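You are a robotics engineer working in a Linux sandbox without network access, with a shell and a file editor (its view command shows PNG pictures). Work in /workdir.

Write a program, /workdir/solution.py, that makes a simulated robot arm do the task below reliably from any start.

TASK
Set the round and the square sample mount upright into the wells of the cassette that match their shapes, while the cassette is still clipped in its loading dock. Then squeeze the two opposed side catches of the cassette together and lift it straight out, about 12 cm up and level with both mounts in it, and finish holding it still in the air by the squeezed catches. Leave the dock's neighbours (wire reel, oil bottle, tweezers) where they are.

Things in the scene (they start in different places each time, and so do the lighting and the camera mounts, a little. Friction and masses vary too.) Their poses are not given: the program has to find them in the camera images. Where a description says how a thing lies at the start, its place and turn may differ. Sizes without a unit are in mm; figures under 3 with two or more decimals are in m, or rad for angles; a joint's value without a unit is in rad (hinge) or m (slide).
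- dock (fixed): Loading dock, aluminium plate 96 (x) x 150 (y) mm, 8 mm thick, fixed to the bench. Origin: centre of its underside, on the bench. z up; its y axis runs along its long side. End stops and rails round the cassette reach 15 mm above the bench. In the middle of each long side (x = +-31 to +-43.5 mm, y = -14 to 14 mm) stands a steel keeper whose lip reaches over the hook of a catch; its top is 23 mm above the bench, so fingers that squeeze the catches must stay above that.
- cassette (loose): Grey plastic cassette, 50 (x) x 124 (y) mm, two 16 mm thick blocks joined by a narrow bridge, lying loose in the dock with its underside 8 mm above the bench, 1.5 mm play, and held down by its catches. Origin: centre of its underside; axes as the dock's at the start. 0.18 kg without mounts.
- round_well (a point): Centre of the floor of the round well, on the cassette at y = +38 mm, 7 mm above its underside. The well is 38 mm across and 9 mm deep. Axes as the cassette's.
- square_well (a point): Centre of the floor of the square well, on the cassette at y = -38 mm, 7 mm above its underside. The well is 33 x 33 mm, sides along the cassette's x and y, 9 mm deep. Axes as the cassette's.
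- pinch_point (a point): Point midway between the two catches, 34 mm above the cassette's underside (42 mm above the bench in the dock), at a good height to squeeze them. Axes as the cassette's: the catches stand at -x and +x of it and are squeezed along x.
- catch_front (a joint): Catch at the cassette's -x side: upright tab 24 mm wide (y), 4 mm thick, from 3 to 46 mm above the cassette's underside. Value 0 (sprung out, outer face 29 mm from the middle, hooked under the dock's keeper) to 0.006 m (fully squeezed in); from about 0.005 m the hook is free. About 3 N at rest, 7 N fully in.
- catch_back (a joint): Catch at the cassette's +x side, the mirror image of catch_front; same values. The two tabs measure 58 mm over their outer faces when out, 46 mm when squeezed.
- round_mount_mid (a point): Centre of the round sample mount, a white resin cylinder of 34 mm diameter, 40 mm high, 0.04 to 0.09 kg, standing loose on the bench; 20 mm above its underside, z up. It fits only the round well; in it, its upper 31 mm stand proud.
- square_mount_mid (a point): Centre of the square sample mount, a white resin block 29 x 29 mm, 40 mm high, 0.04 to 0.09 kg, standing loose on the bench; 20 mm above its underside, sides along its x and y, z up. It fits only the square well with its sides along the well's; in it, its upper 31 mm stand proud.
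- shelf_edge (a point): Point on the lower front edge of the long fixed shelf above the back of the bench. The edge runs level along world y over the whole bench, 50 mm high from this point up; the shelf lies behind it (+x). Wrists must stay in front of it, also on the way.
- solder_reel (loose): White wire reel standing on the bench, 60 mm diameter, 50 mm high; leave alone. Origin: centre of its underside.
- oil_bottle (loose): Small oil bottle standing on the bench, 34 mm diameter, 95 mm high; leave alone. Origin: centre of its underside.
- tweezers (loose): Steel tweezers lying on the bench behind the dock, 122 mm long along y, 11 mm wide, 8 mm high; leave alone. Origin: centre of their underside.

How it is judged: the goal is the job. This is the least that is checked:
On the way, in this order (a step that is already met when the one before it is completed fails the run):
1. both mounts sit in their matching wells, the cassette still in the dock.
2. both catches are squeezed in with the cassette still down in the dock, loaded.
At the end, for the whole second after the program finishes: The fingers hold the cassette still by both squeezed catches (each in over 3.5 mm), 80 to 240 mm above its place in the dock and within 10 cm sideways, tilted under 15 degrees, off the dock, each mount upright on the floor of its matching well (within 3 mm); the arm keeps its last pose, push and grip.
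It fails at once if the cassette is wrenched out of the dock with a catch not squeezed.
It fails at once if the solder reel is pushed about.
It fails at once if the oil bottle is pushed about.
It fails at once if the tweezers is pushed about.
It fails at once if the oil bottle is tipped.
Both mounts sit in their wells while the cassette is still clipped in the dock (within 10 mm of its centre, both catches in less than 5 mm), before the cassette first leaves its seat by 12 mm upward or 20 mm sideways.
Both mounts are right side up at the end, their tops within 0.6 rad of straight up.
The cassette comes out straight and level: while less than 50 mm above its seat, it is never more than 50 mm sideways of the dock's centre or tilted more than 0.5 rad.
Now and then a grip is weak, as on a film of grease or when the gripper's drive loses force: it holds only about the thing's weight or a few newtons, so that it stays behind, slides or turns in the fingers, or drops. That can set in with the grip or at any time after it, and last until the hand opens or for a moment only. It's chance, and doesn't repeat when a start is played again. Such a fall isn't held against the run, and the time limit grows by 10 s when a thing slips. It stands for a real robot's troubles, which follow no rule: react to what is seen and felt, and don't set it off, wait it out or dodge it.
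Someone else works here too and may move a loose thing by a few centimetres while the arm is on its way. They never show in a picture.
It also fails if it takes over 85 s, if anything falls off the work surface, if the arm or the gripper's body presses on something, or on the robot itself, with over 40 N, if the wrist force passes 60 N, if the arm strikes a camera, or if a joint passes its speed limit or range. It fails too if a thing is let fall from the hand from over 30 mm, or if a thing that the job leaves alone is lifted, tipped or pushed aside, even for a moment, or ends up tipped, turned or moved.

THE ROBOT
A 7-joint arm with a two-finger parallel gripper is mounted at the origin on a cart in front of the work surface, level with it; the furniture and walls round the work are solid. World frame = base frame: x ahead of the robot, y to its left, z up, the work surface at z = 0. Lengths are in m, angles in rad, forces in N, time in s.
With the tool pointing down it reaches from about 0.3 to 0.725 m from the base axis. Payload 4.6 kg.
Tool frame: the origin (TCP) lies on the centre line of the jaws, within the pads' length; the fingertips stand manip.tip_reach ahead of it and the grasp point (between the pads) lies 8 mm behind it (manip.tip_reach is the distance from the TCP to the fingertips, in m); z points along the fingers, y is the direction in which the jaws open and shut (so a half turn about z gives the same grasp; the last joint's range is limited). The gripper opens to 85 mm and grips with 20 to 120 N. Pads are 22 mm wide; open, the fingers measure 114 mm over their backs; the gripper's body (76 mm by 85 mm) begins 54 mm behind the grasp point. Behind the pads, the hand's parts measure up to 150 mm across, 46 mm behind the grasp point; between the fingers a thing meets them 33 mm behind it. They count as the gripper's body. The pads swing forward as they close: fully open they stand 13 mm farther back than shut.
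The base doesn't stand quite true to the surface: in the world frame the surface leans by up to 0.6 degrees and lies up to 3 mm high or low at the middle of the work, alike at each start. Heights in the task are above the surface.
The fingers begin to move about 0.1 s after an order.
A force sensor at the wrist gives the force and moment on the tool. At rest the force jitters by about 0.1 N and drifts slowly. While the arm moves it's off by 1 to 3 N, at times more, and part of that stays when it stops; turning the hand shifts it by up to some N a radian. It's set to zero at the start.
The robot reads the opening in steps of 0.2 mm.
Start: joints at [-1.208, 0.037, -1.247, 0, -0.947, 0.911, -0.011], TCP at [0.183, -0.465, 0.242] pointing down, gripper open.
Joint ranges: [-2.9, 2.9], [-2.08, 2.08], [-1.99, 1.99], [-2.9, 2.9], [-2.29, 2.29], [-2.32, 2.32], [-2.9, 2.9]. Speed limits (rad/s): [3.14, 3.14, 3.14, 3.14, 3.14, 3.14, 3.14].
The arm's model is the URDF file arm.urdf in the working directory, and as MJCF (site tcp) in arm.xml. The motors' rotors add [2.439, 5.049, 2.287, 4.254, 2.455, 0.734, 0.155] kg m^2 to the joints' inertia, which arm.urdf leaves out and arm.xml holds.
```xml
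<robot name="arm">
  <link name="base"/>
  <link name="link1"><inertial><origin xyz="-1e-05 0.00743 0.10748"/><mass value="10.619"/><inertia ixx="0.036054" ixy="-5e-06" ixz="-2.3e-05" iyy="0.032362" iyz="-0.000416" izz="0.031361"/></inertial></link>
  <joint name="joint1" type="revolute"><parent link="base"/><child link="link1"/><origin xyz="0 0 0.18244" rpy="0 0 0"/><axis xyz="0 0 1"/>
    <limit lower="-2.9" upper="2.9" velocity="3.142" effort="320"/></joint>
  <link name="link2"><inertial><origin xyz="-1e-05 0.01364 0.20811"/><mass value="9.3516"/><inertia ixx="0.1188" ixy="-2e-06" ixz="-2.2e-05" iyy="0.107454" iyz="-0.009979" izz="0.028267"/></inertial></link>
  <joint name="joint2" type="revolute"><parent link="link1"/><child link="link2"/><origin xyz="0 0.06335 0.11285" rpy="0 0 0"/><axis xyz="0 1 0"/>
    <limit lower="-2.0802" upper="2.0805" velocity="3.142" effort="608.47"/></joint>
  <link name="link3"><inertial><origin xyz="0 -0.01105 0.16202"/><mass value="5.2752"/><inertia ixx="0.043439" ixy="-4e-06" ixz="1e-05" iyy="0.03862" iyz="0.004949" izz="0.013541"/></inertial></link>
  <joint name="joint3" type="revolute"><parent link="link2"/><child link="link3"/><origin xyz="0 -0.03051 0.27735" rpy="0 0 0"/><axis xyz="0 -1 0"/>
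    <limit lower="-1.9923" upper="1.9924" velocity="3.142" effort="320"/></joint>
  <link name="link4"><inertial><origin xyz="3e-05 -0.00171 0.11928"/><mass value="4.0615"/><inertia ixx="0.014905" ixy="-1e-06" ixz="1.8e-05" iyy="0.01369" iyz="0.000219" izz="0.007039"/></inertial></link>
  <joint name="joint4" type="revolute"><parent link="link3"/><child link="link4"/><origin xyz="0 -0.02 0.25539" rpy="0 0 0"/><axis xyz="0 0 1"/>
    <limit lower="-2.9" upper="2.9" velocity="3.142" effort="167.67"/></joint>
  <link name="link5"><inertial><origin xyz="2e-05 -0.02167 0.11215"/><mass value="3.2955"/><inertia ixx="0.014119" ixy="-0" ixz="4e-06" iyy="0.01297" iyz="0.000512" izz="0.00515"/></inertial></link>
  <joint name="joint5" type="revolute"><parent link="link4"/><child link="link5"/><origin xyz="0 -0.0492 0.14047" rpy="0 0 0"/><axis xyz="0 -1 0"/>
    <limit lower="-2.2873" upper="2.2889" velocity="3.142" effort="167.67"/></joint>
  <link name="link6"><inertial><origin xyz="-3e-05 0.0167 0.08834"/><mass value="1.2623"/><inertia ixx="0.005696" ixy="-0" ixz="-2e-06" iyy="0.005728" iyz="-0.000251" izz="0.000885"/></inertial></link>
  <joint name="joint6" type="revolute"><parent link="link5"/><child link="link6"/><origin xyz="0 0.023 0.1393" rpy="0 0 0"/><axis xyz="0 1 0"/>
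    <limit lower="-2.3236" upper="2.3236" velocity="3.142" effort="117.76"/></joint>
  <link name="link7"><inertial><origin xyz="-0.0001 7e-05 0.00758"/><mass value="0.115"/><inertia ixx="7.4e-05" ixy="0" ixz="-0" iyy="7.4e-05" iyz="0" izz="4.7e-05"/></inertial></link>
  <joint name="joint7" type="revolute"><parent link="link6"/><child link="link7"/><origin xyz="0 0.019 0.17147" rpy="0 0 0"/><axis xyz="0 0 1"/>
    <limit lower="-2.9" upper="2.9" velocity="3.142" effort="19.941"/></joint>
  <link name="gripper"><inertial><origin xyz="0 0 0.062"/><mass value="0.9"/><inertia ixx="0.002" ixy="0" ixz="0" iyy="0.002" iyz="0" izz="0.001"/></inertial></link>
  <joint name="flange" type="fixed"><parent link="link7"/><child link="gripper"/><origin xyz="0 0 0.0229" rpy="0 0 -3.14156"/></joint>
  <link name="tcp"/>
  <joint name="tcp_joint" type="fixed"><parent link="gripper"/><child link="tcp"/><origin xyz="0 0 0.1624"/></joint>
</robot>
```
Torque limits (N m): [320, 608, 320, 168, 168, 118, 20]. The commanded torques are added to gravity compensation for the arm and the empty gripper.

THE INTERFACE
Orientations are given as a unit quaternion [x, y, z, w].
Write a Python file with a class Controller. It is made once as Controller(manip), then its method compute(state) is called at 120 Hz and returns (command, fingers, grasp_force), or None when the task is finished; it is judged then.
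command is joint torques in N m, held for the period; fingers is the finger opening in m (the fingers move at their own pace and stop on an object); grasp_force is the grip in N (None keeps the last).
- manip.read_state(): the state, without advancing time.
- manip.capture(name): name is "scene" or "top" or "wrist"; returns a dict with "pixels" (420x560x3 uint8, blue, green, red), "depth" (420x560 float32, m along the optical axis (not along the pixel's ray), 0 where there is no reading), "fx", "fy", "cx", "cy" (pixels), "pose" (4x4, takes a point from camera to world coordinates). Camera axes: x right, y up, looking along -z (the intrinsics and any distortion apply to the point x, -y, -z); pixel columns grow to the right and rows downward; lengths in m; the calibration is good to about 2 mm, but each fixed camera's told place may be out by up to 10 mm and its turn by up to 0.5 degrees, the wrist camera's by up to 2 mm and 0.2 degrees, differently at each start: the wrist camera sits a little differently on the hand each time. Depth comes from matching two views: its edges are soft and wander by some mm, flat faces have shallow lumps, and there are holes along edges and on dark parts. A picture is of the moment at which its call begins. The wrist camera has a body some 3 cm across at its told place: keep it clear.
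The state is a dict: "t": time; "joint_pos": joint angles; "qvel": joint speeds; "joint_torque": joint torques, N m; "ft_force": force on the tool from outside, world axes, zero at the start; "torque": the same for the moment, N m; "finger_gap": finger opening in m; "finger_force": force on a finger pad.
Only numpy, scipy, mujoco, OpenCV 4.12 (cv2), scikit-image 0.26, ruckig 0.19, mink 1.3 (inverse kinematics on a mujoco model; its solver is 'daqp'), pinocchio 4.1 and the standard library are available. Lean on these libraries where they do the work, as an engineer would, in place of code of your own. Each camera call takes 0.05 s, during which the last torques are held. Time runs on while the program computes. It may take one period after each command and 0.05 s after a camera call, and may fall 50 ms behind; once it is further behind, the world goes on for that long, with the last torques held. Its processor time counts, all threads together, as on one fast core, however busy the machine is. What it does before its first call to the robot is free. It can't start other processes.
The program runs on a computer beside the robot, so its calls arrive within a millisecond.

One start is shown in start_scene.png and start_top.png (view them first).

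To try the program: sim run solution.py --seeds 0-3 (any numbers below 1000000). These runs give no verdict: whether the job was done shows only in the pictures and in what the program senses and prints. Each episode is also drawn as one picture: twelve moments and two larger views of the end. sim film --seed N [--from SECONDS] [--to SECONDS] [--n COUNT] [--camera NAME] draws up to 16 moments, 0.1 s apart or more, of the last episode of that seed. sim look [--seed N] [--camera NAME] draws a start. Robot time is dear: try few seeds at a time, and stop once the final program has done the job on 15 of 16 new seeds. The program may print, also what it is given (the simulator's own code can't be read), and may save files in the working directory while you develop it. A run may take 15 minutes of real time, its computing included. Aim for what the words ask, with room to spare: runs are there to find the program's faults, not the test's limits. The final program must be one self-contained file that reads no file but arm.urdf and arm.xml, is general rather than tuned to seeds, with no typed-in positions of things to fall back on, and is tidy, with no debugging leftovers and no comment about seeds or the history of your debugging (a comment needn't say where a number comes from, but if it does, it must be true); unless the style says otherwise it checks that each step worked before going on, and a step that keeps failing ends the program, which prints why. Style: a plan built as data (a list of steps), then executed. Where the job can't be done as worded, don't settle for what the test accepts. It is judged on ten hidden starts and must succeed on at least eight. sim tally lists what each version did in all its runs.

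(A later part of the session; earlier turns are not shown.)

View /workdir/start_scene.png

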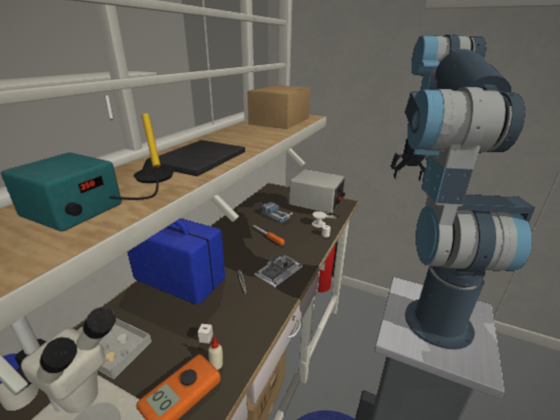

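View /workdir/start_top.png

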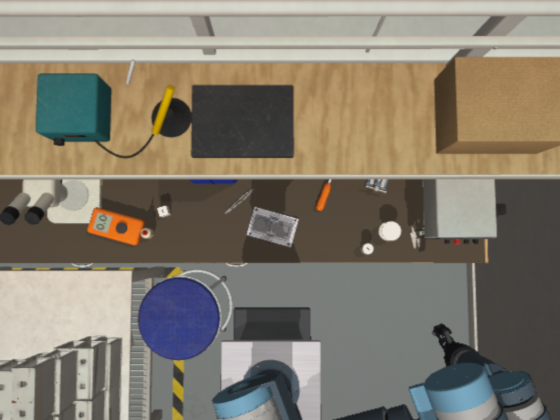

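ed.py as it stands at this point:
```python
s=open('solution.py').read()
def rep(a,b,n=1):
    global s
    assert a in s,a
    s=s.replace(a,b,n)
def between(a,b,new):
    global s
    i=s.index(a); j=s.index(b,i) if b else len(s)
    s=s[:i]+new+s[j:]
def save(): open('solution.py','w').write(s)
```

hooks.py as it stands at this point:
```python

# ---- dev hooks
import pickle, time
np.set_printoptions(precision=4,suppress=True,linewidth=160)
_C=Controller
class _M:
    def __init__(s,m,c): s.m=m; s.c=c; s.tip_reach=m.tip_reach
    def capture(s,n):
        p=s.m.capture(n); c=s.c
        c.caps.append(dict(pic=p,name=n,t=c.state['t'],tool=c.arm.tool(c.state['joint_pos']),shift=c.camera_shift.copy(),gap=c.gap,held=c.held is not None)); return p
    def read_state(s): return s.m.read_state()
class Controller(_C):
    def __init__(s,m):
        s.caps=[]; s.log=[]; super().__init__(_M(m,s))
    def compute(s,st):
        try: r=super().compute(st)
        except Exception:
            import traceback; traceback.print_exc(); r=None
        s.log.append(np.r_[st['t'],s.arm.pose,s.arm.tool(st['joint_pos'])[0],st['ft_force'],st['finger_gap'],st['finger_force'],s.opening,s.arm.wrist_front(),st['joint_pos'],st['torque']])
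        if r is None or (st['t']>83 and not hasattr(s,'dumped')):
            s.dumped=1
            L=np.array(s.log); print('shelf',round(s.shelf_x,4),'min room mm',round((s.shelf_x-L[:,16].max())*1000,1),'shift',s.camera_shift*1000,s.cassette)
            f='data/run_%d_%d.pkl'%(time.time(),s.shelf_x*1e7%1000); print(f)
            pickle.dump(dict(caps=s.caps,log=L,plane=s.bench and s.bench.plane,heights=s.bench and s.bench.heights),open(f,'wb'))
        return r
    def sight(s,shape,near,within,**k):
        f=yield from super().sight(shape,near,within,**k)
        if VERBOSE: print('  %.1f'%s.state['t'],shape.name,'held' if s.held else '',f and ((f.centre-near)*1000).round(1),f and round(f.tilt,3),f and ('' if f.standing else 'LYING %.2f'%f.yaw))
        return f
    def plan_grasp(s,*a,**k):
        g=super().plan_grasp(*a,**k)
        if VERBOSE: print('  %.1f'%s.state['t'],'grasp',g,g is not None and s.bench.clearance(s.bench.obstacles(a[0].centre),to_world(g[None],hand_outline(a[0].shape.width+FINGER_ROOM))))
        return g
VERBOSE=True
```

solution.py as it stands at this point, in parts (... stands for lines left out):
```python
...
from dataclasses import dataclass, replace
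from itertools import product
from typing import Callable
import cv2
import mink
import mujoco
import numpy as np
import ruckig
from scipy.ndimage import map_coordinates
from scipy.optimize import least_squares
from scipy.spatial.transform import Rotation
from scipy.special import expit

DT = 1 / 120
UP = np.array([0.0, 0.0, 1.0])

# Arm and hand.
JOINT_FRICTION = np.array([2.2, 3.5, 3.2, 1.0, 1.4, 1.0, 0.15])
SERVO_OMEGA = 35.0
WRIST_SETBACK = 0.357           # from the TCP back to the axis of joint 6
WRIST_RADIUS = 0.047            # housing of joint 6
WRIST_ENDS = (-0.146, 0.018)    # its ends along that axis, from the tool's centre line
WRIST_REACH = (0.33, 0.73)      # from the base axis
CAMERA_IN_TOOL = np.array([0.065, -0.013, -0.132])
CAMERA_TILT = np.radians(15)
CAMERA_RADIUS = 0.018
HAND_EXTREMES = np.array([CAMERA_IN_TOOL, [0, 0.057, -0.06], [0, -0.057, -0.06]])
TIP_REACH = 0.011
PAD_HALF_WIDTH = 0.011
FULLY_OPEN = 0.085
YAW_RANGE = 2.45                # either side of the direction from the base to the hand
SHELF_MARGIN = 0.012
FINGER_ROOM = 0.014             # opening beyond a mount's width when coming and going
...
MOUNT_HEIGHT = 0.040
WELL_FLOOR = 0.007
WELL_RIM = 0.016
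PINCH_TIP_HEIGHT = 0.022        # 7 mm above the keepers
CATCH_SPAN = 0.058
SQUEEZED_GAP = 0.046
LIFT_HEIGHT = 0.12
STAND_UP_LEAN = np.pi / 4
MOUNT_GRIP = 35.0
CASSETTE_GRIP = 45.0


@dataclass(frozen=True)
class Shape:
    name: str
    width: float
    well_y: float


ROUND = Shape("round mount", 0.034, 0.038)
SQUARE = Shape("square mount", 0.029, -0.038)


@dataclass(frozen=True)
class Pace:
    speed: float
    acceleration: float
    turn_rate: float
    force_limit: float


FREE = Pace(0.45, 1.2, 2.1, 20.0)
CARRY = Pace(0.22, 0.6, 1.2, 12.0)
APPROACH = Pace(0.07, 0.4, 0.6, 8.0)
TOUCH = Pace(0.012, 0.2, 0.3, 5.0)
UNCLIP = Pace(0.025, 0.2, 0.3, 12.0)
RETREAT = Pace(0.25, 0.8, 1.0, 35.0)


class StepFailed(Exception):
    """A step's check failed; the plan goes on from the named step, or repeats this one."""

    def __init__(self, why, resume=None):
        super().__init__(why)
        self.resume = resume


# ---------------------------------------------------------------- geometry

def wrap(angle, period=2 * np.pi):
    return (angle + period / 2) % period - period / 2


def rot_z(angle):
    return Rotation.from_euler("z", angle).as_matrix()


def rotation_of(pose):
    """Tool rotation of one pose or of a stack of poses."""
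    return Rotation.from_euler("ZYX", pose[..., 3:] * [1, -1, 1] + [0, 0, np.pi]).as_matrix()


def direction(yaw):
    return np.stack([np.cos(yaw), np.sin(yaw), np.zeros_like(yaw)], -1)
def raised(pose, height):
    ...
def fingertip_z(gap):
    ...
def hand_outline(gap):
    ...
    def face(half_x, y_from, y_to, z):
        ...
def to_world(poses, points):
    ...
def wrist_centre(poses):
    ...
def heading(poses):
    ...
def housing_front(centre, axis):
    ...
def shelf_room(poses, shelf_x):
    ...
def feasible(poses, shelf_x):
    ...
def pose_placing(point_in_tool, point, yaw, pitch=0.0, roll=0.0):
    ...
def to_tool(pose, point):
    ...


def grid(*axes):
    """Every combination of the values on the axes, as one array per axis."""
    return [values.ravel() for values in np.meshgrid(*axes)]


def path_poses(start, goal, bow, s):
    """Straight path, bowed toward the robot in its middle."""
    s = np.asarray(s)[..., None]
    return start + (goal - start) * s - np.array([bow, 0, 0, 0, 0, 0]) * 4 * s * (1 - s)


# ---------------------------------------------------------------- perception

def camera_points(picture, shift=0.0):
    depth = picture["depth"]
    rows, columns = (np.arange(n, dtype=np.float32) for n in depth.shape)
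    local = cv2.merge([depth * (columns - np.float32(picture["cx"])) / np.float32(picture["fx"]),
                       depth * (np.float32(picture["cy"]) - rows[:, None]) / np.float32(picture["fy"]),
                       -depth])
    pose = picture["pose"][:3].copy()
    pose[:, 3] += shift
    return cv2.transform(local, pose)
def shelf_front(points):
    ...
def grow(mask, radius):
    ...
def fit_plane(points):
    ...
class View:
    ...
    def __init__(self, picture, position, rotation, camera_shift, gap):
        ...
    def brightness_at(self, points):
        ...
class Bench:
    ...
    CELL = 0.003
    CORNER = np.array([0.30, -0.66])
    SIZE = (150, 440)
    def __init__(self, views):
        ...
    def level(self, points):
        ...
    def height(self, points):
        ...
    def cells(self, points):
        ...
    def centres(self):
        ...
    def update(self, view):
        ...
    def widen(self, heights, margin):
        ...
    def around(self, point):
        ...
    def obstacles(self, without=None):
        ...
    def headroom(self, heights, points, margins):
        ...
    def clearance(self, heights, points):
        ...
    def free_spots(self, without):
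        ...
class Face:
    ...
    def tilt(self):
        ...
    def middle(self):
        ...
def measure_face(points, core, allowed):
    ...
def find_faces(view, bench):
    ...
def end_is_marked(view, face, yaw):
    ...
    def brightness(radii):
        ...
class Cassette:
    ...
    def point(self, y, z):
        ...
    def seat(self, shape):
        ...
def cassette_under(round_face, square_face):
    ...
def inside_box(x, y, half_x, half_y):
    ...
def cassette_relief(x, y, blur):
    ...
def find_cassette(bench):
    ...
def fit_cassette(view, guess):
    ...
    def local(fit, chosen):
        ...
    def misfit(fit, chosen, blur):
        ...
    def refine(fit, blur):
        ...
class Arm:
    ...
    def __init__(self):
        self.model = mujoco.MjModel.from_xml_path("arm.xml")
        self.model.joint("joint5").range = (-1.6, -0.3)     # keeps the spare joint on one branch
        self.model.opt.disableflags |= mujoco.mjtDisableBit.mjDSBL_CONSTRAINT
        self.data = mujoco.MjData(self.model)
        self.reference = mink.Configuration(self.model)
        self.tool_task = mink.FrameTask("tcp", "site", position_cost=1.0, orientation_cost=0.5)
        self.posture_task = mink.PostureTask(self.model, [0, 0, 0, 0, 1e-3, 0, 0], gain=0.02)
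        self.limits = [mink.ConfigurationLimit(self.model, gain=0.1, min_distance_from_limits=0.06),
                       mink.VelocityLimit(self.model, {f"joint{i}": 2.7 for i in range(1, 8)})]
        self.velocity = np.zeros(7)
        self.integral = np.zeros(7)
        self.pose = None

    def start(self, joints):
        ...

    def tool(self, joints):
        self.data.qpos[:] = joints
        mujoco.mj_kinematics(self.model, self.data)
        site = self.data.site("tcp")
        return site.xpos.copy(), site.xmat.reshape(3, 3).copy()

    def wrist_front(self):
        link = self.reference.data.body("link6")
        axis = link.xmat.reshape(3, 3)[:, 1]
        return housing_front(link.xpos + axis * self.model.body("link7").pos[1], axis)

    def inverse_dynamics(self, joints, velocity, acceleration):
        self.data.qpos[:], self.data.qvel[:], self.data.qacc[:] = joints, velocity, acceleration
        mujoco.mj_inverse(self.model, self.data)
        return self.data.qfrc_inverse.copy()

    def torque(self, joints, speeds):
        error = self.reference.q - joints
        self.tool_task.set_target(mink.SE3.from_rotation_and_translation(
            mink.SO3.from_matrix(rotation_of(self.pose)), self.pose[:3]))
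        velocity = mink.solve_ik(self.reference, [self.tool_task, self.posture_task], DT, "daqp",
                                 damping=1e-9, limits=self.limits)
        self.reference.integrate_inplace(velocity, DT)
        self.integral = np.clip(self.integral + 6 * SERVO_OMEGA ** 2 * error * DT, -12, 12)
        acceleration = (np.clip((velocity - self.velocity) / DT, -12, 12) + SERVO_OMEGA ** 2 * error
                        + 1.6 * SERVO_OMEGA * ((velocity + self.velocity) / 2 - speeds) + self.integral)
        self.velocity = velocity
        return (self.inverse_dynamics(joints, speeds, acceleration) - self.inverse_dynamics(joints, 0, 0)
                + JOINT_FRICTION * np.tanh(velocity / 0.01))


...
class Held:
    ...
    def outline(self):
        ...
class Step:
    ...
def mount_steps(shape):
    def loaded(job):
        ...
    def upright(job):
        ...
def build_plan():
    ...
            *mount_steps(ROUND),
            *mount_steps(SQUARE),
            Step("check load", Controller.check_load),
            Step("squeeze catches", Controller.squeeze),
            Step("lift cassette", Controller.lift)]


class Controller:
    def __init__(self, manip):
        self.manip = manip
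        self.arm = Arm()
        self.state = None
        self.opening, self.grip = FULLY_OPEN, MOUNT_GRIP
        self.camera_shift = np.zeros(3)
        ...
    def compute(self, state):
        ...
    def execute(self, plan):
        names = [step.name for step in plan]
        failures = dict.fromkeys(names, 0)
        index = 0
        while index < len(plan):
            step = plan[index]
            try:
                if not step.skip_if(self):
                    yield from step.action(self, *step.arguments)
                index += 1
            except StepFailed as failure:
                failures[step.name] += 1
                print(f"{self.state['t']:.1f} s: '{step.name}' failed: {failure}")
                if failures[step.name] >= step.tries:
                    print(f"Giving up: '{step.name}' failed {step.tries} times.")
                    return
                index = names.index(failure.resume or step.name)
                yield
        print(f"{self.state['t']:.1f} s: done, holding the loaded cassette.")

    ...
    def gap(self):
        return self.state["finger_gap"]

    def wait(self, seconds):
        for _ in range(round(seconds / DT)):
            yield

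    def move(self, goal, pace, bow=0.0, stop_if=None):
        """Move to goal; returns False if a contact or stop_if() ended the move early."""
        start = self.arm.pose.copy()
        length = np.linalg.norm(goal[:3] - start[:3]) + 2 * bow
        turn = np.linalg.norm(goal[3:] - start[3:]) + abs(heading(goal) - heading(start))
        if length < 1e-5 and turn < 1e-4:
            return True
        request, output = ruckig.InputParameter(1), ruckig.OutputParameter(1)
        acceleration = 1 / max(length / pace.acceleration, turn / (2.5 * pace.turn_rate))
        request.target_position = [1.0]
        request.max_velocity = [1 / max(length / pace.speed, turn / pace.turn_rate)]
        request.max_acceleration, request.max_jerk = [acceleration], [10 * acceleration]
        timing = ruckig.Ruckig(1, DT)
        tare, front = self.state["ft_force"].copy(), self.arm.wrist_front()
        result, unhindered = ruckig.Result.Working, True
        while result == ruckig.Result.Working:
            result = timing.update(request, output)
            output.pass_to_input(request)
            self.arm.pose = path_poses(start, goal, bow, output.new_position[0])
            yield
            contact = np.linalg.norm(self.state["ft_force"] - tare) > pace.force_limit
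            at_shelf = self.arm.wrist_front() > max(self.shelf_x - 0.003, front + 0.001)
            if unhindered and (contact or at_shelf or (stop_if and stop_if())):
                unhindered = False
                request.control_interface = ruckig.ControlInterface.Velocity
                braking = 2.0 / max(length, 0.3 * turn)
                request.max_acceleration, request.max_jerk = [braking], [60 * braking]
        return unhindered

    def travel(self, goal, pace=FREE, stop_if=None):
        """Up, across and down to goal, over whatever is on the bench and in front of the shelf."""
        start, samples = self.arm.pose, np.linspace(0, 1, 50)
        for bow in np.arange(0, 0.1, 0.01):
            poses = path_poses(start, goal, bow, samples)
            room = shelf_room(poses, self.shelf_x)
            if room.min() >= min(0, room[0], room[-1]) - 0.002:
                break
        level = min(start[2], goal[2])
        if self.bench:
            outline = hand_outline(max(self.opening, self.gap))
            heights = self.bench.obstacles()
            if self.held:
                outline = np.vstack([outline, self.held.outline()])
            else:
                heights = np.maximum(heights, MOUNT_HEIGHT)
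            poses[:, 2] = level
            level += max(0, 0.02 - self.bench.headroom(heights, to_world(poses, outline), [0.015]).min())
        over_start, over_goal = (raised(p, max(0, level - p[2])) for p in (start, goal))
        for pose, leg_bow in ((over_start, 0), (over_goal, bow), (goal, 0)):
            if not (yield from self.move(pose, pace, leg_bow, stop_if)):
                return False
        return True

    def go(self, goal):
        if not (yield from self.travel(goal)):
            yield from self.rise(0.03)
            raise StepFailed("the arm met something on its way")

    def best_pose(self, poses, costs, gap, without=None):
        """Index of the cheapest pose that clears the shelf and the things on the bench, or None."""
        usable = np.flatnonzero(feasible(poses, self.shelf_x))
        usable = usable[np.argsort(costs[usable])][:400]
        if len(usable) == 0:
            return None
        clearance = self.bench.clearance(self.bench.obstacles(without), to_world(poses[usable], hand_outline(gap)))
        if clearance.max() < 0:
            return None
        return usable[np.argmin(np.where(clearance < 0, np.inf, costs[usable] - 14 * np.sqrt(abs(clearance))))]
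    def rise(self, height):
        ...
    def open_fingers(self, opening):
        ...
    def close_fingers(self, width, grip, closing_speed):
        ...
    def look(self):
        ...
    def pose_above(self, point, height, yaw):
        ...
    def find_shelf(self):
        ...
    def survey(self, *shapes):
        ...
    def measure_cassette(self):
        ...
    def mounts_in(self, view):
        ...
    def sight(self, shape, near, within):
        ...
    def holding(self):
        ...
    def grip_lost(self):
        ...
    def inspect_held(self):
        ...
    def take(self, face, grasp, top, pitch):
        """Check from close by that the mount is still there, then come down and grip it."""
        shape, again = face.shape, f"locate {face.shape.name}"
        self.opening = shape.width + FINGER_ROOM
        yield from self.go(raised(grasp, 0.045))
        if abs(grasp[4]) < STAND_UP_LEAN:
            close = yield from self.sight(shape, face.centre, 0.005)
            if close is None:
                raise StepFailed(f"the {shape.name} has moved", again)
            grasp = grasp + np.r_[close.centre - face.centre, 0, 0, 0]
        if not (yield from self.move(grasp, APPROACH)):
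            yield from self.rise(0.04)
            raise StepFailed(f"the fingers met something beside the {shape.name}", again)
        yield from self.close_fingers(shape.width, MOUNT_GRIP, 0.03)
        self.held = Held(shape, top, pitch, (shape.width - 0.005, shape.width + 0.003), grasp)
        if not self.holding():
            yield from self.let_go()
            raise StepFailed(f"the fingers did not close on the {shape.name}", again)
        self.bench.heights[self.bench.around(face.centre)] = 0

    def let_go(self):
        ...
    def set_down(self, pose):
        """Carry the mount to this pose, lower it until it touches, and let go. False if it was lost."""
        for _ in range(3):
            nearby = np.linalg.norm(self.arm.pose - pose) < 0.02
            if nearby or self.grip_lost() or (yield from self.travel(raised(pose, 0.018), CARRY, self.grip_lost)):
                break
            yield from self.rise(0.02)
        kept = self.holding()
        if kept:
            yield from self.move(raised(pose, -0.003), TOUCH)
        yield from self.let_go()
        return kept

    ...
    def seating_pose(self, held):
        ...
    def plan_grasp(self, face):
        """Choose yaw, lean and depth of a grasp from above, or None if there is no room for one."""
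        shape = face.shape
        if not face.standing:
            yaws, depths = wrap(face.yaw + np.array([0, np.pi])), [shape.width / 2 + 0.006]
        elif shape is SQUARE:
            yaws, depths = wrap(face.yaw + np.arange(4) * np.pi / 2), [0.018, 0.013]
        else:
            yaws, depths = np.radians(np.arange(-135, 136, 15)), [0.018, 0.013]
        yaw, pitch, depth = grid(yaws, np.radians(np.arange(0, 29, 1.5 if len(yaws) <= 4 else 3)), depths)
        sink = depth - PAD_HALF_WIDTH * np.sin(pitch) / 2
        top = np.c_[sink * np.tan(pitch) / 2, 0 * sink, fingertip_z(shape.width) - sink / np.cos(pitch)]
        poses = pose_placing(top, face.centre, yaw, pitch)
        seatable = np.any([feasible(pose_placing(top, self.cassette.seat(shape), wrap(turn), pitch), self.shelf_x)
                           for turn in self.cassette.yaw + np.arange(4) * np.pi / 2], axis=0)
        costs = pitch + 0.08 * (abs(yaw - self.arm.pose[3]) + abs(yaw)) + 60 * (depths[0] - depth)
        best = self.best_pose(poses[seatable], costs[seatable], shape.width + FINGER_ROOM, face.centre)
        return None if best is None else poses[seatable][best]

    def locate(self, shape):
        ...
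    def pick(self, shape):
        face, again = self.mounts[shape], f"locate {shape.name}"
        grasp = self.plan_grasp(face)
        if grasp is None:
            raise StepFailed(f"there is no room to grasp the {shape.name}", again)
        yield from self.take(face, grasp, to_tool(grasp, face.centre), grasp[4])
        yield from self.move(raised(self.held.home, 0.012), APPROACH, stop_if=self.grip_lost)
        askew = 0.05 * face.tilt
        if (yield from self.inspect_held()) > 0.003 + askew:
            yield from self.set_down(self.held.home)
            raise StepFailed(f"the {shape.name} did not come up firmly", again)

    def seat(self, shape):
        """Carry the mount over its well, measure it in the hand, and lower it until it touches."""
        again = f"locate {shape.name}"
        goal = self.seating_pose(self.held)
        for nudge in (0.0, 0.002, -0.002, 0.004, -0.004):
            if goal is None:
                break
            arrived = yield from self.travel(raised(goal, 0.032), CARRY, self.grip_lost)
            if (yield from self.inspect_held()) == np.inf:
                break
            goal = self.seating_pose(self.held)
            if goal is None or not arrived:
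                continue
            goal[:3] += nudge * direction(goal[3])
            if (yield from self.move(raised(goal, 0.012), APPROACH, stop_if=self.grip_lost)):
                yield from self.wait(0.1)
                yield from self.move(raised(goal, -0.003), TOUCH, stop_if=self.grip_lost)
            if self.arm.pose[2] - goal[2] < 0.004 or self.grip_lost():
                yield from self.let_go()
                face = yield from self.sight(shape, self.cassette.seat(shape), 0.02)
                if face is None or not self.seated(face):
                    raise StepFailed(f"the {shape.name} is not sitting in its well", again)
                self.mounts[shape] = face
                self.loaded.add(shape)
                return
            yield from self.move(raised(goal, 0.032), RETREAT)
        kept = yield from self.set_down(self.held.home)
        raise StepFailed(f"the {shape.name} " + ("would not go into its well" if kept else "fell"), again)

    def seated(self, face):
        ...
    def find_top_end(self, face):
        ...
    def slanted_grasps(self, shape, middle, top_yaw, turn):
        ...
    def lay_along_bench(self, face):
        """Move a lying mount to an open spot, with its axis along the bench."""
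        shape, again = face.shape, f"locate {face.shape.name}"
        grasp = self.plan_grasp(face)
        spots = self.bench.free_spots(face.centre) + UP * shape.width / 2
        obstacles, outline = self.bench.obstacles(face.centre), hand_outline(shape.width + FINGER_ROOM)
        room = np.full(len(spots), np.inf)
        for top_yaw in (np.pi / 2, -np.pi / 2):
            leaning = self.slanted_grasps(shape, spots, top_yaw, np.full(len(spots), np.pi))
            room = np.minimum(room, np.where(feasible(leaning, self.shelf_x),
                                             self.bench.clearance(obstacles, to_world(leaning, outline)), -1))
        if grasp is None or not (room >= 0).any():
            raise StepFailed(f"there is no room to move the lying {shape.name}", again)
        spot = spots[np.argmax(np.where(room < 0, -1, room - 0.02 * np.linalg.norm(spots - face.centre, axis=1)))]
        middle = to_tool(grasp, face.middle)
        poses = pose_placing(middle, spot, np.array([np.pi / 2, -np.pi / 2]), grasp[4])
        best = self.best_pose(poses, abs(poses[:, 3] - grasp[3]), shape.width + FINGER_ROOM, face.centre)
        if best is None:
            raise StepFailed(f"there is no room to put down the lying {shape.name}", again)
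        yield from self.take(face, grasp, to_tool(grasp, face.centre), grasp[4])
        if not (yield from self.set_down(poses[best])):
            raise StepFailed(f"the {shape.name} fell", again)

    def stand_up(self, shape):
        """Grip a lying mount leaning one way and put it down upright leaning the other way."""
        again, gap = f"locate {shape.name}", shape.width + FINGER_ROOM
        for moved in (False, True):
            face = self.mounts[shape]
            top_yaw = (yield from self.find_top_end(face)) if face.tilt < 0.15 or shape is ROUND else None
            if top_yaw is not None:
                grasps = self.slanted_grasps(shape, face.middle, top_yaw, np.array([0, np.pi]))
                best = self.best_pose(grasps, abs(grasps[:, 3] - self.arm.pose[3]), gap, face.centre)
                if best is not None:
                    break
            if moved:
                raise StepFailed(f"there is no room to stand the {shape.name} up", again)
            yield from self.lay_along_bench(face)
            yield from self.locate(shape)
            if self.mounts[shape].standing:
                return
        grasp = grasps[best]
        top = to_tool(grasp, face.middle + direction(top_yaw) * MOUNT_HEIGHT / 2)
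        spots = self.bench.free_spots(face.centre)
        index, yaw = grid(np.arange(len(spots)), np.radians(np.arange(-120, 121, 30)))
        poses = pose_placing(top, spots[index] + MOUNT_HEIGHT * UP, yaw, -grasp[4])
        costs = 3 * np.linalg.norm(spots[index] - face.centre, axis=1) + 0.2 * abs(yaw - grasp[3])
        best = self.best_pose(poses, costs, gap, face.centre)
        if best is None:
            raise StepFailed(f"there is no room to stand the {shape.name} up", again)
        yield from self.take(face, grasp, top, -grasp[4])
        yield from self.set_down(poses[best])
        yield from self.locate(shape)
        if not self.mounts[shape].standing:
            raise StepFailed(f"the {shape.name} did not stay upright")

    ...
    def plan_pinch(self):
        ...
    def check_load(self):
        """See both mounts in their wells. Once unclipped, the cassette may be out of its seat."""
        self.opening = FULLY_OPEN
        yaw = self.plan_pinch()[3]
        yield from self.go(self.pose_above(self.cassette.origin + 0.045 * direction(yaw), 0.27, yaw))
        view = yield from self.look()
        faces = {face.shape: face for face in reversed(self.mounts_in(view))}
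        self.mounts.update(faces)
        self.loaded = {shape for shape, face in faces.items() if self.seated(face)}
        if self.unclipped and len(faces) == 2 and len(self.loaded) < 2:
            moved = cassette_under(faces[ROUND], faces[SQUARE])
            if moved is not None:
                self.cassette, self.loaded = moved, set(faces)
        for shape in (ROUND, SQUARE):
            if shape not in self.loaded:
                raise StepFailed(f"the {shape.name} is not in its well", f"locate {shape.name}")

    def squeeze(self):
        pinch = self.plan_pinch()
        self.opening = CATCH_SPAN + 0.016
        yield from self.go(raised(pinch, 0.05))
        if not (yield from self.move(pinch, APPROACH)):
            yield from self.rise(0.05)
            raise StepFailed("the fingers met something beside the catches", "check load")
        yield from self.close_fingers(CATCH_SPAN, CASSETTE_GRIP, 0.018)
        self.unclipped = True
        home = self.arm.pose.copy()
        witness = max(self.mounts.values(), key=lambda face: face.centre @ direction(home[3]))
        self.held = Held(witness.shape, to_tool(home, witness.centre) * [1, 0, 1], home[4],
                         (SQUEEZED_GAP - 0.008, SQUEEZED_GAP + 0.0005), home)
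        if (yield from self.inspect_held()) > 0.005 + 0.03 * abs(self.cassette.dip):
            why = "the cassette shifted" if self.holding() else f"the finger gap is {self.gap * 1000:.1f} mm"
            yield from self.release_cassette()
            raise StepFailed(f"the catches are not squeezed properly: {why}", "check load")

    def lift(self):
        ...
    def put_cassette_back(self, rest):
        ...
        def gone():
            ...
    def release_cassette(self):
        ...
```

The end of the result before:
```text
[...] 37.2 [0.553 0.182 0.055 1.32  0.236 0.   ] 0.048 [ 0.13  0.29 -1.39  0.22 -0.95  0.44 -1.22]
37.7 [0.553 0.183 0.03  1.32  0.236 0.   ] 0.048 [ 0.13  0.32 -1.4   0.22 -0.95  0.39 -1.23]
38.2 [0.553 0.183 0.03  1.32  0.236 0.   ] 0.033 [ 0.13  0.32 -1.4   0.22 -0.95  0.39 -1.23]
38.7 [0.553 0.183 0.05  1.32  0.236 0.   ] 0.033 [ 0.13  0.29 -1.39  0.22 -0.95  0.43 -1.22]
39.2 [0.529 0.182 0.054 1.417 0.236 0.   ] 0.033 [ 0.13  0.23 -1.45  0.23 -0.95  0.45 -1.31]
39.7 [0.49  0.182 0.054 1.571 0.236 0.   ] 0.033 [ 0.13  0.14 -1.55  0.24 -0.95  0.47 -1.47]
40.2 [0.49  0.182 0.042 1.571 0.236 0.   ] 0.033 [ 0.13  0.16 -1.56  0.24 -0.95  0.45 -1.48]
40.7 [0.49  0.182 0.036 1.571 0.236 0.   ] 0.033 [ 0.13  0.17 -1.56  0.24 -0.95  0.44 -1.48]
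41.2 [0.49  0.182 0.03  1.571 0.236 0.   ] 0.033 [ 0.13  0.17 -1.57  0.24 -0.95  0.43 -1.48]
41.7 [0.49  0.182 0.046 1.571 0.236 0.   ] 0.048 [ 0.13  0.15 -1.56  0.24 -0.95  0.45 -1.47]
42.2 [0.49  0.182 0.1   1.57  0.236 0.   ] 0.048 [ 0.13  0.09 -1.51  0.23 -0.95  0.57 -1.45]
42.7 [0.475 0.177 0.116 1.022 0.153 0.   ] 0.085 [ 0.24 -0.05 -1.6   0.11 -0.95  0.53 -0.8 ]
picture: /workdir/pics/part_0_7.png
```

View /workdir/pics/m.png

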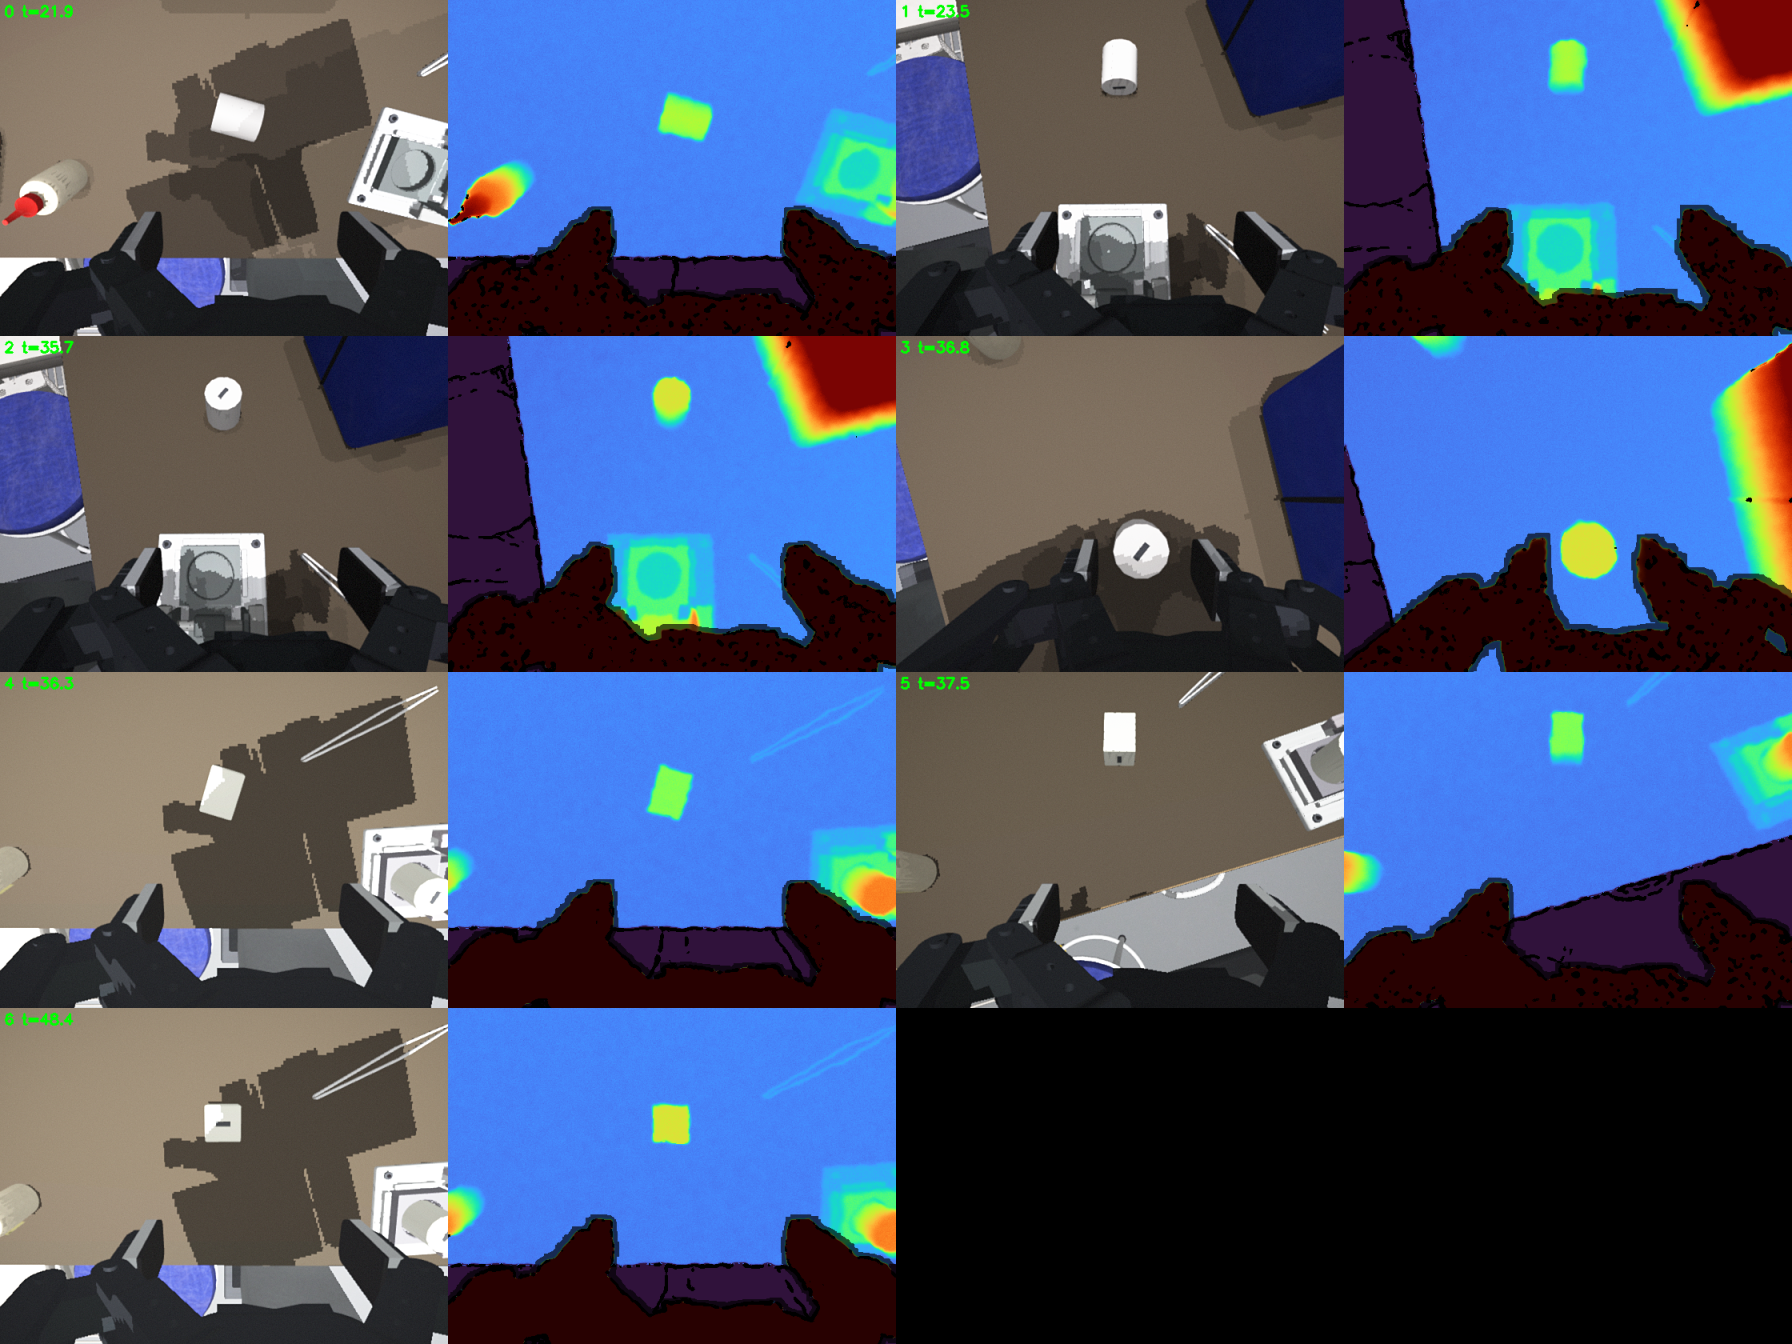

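```bash
cd /workdir; python - <<'E'
from ed import *
import re, ed
between("def path_poses","# ---------------------------------------------------------------- perception",'''def path_poses(start, goal, bow, s):
    """Poses along a path on which hand and wrist both run straight, but for a bow toward the robot."""
    s = np.asarray(s)
    poses = start + (goal - start) * s[..., None]
    poses[..., 0] -= bow * 4 * s * (1 - s)
    first, last = ((pose[4] - 1j * pose[5]) * np.exp(1j * pose[3]) for pose in (start, goal))
    lean = (first + (last - first) * s) * np.exp(-1j * poses[..., 3])
    poses[..., 4], poses[..., 5] = lean.real, -lean.imag
    return poses


''')
rep("gain=0.02)","gain=0.01)")
between("        self.limits = [mink","        self.velocity = np",'''        self.trial = mink.Configuration(self.model)
        self.trial_limits = [mink.ConfigurationLimit(self.model, gain=1.0, min_distance_from_limits=0.08)]
        self.limits = [mink.ConfigurationLimit(self.model, gain=0.15, min_distance_from_limits=0.05),
                       mink.VelocityLimit(self.model, {f"joint{i}": 2.6 for i in range(1, 8)})]
''')
between("    def wrist_front(self)","    def inverse_dynamics",'''    def wrist_front(self, configuration):
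        link = configuration.data.body("link6")
        axis = link.xmat.reshape(3, 3)[:, 1]
        return housing_front(link.xpos + axis * self.model.body("link7").pos[1], axis)

    def step_toward(self, configuration, pose, limits):
        self.tool_task.set_target(mink.SE3.from_rotation_and_translation(
            mink.SO3.from_matrix(rotation_of(pose)), pose[:3]))
        velocity = mink.solve_ik(configuration, [self.tool_task, self.posture_task], DT, "daqp",
                                 damping=1e-9, limits=limits)
        configuration.integrate_inplace(velocity, DT)
        return velocity

    def preview(self, poses):
        """Try a path on the model: joint angles, the wrist's front and the miss at each pose."""
        self.trial.update(self.reference.q)
        joints, fronts, misses = [], [], []
        for pose in poses:
            for _ in range(2):
                self.step_toward(self.trial, pose, self.trial_limits)
            joints.append(self.trial.q)
            fronts.append(self.wrist_front(self.trial))
            misses.append(np.linalg.norm(self.trial.data.site("tcp").xpos - pose[:3]))
        return np.array(joints), np.array(fronts), np.array(misses)

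''')
between("        self.tool_task.set_target(mink.SE3.from_rotation_and_translation(\n            mink.SO3.from_matrix(rotation_of(self.pose))","        self.integral = np.clip","        velocity = self.step_toward(self.reference, self.pose, self.limits)\n")
between("    def move(self","    def go(self",'''    def move(self, goal, pace, bow=0.0, stop_if=None):
        """Move to goal; returns False if a contact or stop_if() ended the move early."""
        start = self.arm.pose.copy()
        length = np.linalg.norm(goal[:3] - start[:3]) + 2 * abs(bow)
        turn = np.linalg.norm(goal[3:] - start[3:])
        if length < 1e-5 and turn < 1e-4:
            return True
        if length > 0.1 or turn > 0.1:
            joints, _, _ = self.arm.preview(path_poses(start, goal, bow, PATH_SAMPLES))
            turn = max(turn, abs(np.gradient(joints, PATH_SAMPLES, axis=0)).max())
        request, output = ruckig.InputParameter(1), ruckig.OutputParameter(1)
        acceleration = 1 / max(length / pace.acceleration, turn / (2.5 * pace.turn_rate))
        request.target_position = [1.0]
        request.max_velocity = [1 / max(length / pace.speed, turn / pace.turn_rate)]
        request.max_acceleration, request.max_jerk = [acceleration], [10 * acceleration]
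        timing = ruckig.Ruckig(1, DT)
        tare = self.state["ft_force"].copy()
        result, unhindered = ruckig.Result.Working, True
        while result == ruckig.Result.Working:
            result = timing.update(request, output)
            output.pass_to_input(request)
            self.arm.pose = path_poses(start, goal, bow, min(output.new_position[0], 1.0))
            yield
            contact = np.linalg.norm(self.state["ft_force"] - tare) > pace.force_limit
            if unhindered and (contact or (stop_if and stop_if())):
                unhindered = False
                request.control_interface = ruckig.ControlInterface.Velocity
                braking = 2.0 / max(length, 0.25 * turn)
                request.max_acceleration, request.max_jerk = [braking], [60 * braking]
        return unhindered

    def safe_level(self, start, goal, bow):
        """The least height at which the hand and its load pass over everything on this path."""
        level = min(start[2], goal[2])
        if self.bench is None:
            return level
        outline, heights = hand_outline(max(self.opening, self.gap)), self.bench.obstacles()
        if self.held:
            outline = np.vstack([outline, self.held.outline()])
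        else:
            heights = np.maximum(heights, MOUNT_HEIGHT)
        poses = path_poses(start, goal, bow, np.linspace(0, 1, 60))
        poses[:, 2] = level
        return level + max(0, 0.02 - self.bench.headroom(heights, to_world(poses, outline), [0.015]).min())

    def travel(self, goal, pace=FREE, stop_if=None):
        """Up, across and down to goal, over whatever is on the bench and in front of the shelf."""
        start = self.arm.pose
        for bow in (0.0, 0.02, -0.03, 0.05, -0.06, 0.09):
            level = self.safe_level(start, goal, bow)
            over_start, over_goal = (raised(pose, max(0, level - pose[2])) for pose in (start, goal))
            _, fronts, misses = self.arm.preview(path_poses(over_start, over_goal, bow, PATH_SAMPLES))
            yield
            if misses.max() < 0.002 and fronts.max() < max(self.shelf_x - 0.007, fronts[0] + 0.001):
                break
        else:
            return False
        for pose, leg_bow in ((over_start, 0), (over_goal, bow), (goal, 0)):
            if not (yield from self.move(pose, pace, leg_bow, stop_if)):
                return False
        return True

''')
rep('"the arm met something on its way"','"the arm\'s way is blocked"')
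rep("UP = np.array([0.0, 0.0, 1.0])","UP = np.array([0.0, 0.0, 1.0])\nPATH_SAMPLES = np.linspace(0, 1, 16)")
rep("FREE = Pace(0.45, 1.2, 2.1,","FREE = Pace(0.45, 1.2, 1.9,")
# resume point becomes plan data
between('class StepFailed','# ---------------------------------------------------------------- geometry','''class StepFailed(Exception):
    """A step's own check has failed."""


''')
s=ed.s
s=s.replace(', again)',')').replace(', "check load")',')').replace(', f"locate {shape.name}")',')')
s=s.replace('shape, again = face.shape, f"locate {face.shape.name}"','shape = face.shape').replace('face, again = self.mounts[shape], f"locate {shape.name}"','face = self.mounts[shape]')
s=s.replace('        again = f"locate {shape.name}"\n','').replace('again, gap = f"locate {shape.name}", shape','gap = shape')
s=s.replace("failure.resume or step.name","step.resume_at or step.name")
ed.s=s
between("@dataclass(frozen=True)\nclass Step:","class Controller:",'''@dataclass(frozen=True)
class Step:
    name: str
    action: Callable
    arguments: tuple = ()
    skip_if: Callable = lambda job: False
    resume_at: str = ""         # where to go on after a failure; by default the step is repeated
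    tries: int = 5


def mount_steps(shape):
    def loaded(job):
        return shape in job.loaded

    def upright(job):
        return loaded(job) or job.mounts[shape].standing

    locate = f"locate {shape.name}"
    return [Step(locate, Controller.locate, (shape,), skip_if=loaded),
            Step(f"stand up {shape.name}", Controller.stand_up, (shape,), skip_if=upright, resume_at=locate),
            Step(f"pick {shape.name}", Controller.pick, (shape,), skip_if=loaded, resume_at=locate),
            Step(f"seat {shape.name}", Controller.seat, (shape,), skip_if=loaded, resume_at=locate)]


def build_plan():
    return [Step("find shelf", Controller.find_shelf),
            Step("survey bench", Controller.survey, (ROUND, SQUARE)),
            Step("measure cassette", Controller.measure_cassette),
            *mount_steps(ROUND),
            *mount_steps(SQUARE),
            Step("check load", Controller.check_load, resume_at=f"locate {ROUND.name}"),
            Step("squeeze catches", Controller.squeeze, resume_at="check load"),
            Step("lift cassette", Controller.lift, resume_at="check load")]


''')
rep('''            yield from self.move(raised(pose, -0.003), TOUCH)
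''','''            if not nearby:
                yield from self.move(raised(pose, 0.008), replace(APPROACH, speed=0.03))
            yield from self.move(raised(pose, -0.003), TOUCH)
''')
save()
h=open('hooks.py').read().replace("s.arm.wrist_front()","s.arm.wrist_front(s.arm.reference)"); open('hooks.py','w').write(h)
E
grep -n again solution.py
cat > t2.py <<'E'
from solution import *
np.set_printoptions(precision=3,suppress=True,linewidth=160)
a=Arm(); q0=np.array([-1.208, 0.037, -1.247, 0, -0.947, 0.911, -0.011]); a.start(q0)
home=np.array([.5,0,.1,0,0,0]); j,_,_=a.preview(path_poses(a.pose,home,0,np.linspace(0,1,50))); a.reference.update(j[-1])
print(wrist_centre(path_poses(np.array([.5,0,.1,-1,.5,0]),np.array([.5,0,.1,1.5,.5,0.1]),0,np.linspace(0,1,5))))
r=np.random.default_rng(0); out=[]
while len(out)<1500:
    g=np.array([r.uniform(.43,.6),r.uniform(-.42,.42),r.choice([.03,.05,.15]),r.uniform(-2.2,2.2),r.choice([r.uniform(0,.5),.785,-.785],p=[.8,.1,.1]),0])
    if not feasible(g,.62): continue
    j,f,m=a.preview(path_poses(home,g,0,PATH_SAMPLES))
    w=wrist_centre(g); ax=np.cross(w*[1,1,0],rotation_of(g)[:,2]); ax/=np.linalg.norm(ax)
    out.append([g[4],abs(ax[2]),f[-1]-housing_front(w,ax),m.max(),f[-1],f.max(),abs(j[:,6]).max(),abs(j[:,5]).max()])
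o=np.array(out)
for lo,hi in((0,.1),(.1,.2),(.2,.3),(.3,.5),(.5,1)):
    k=(o[:,1]>=lo)&(o[:,1]<hi)&(o[:,4]>.57); print(lo,k.sum(),np.percentile(o[k,2]*1000,[0,50,95,100]),o[k,4].max())
print((o[:,3]>.002).mean(),o[:,5:].max(0))
E
python t2.py
```

```text
465:    """Rough place of the docked cassette, by matching its relief against the height map."""
902:        """Measure the held mount again; returns how far it has slipped, or inf if it is lost."""
[[ 0.408  0.144  0.413]
 [ 0.393  0.007  0.441]
 [ 0.431 -0.023  0.449]
 [ 0.419 -0.075  0.44 ]
 [ 0.524 -0.172  0.412]]
0 103 [-3.799 -0.086  1.538  2.563] 0.608392221757752
0.1 61 [-10.718   0.288   4.805   7.565] 0.6073977820850438
0.2 51 [-15.874   2.485  12.428  14.536] 0.6087767330548487
0.3 55 [-22.077   4.877  17.829  23.631] 0.6233976602984977
0.5 33 [-1.945 24.529 54.526 61.821] 0.639468245274883
0.02 [0.772 2.451 1.437]
```

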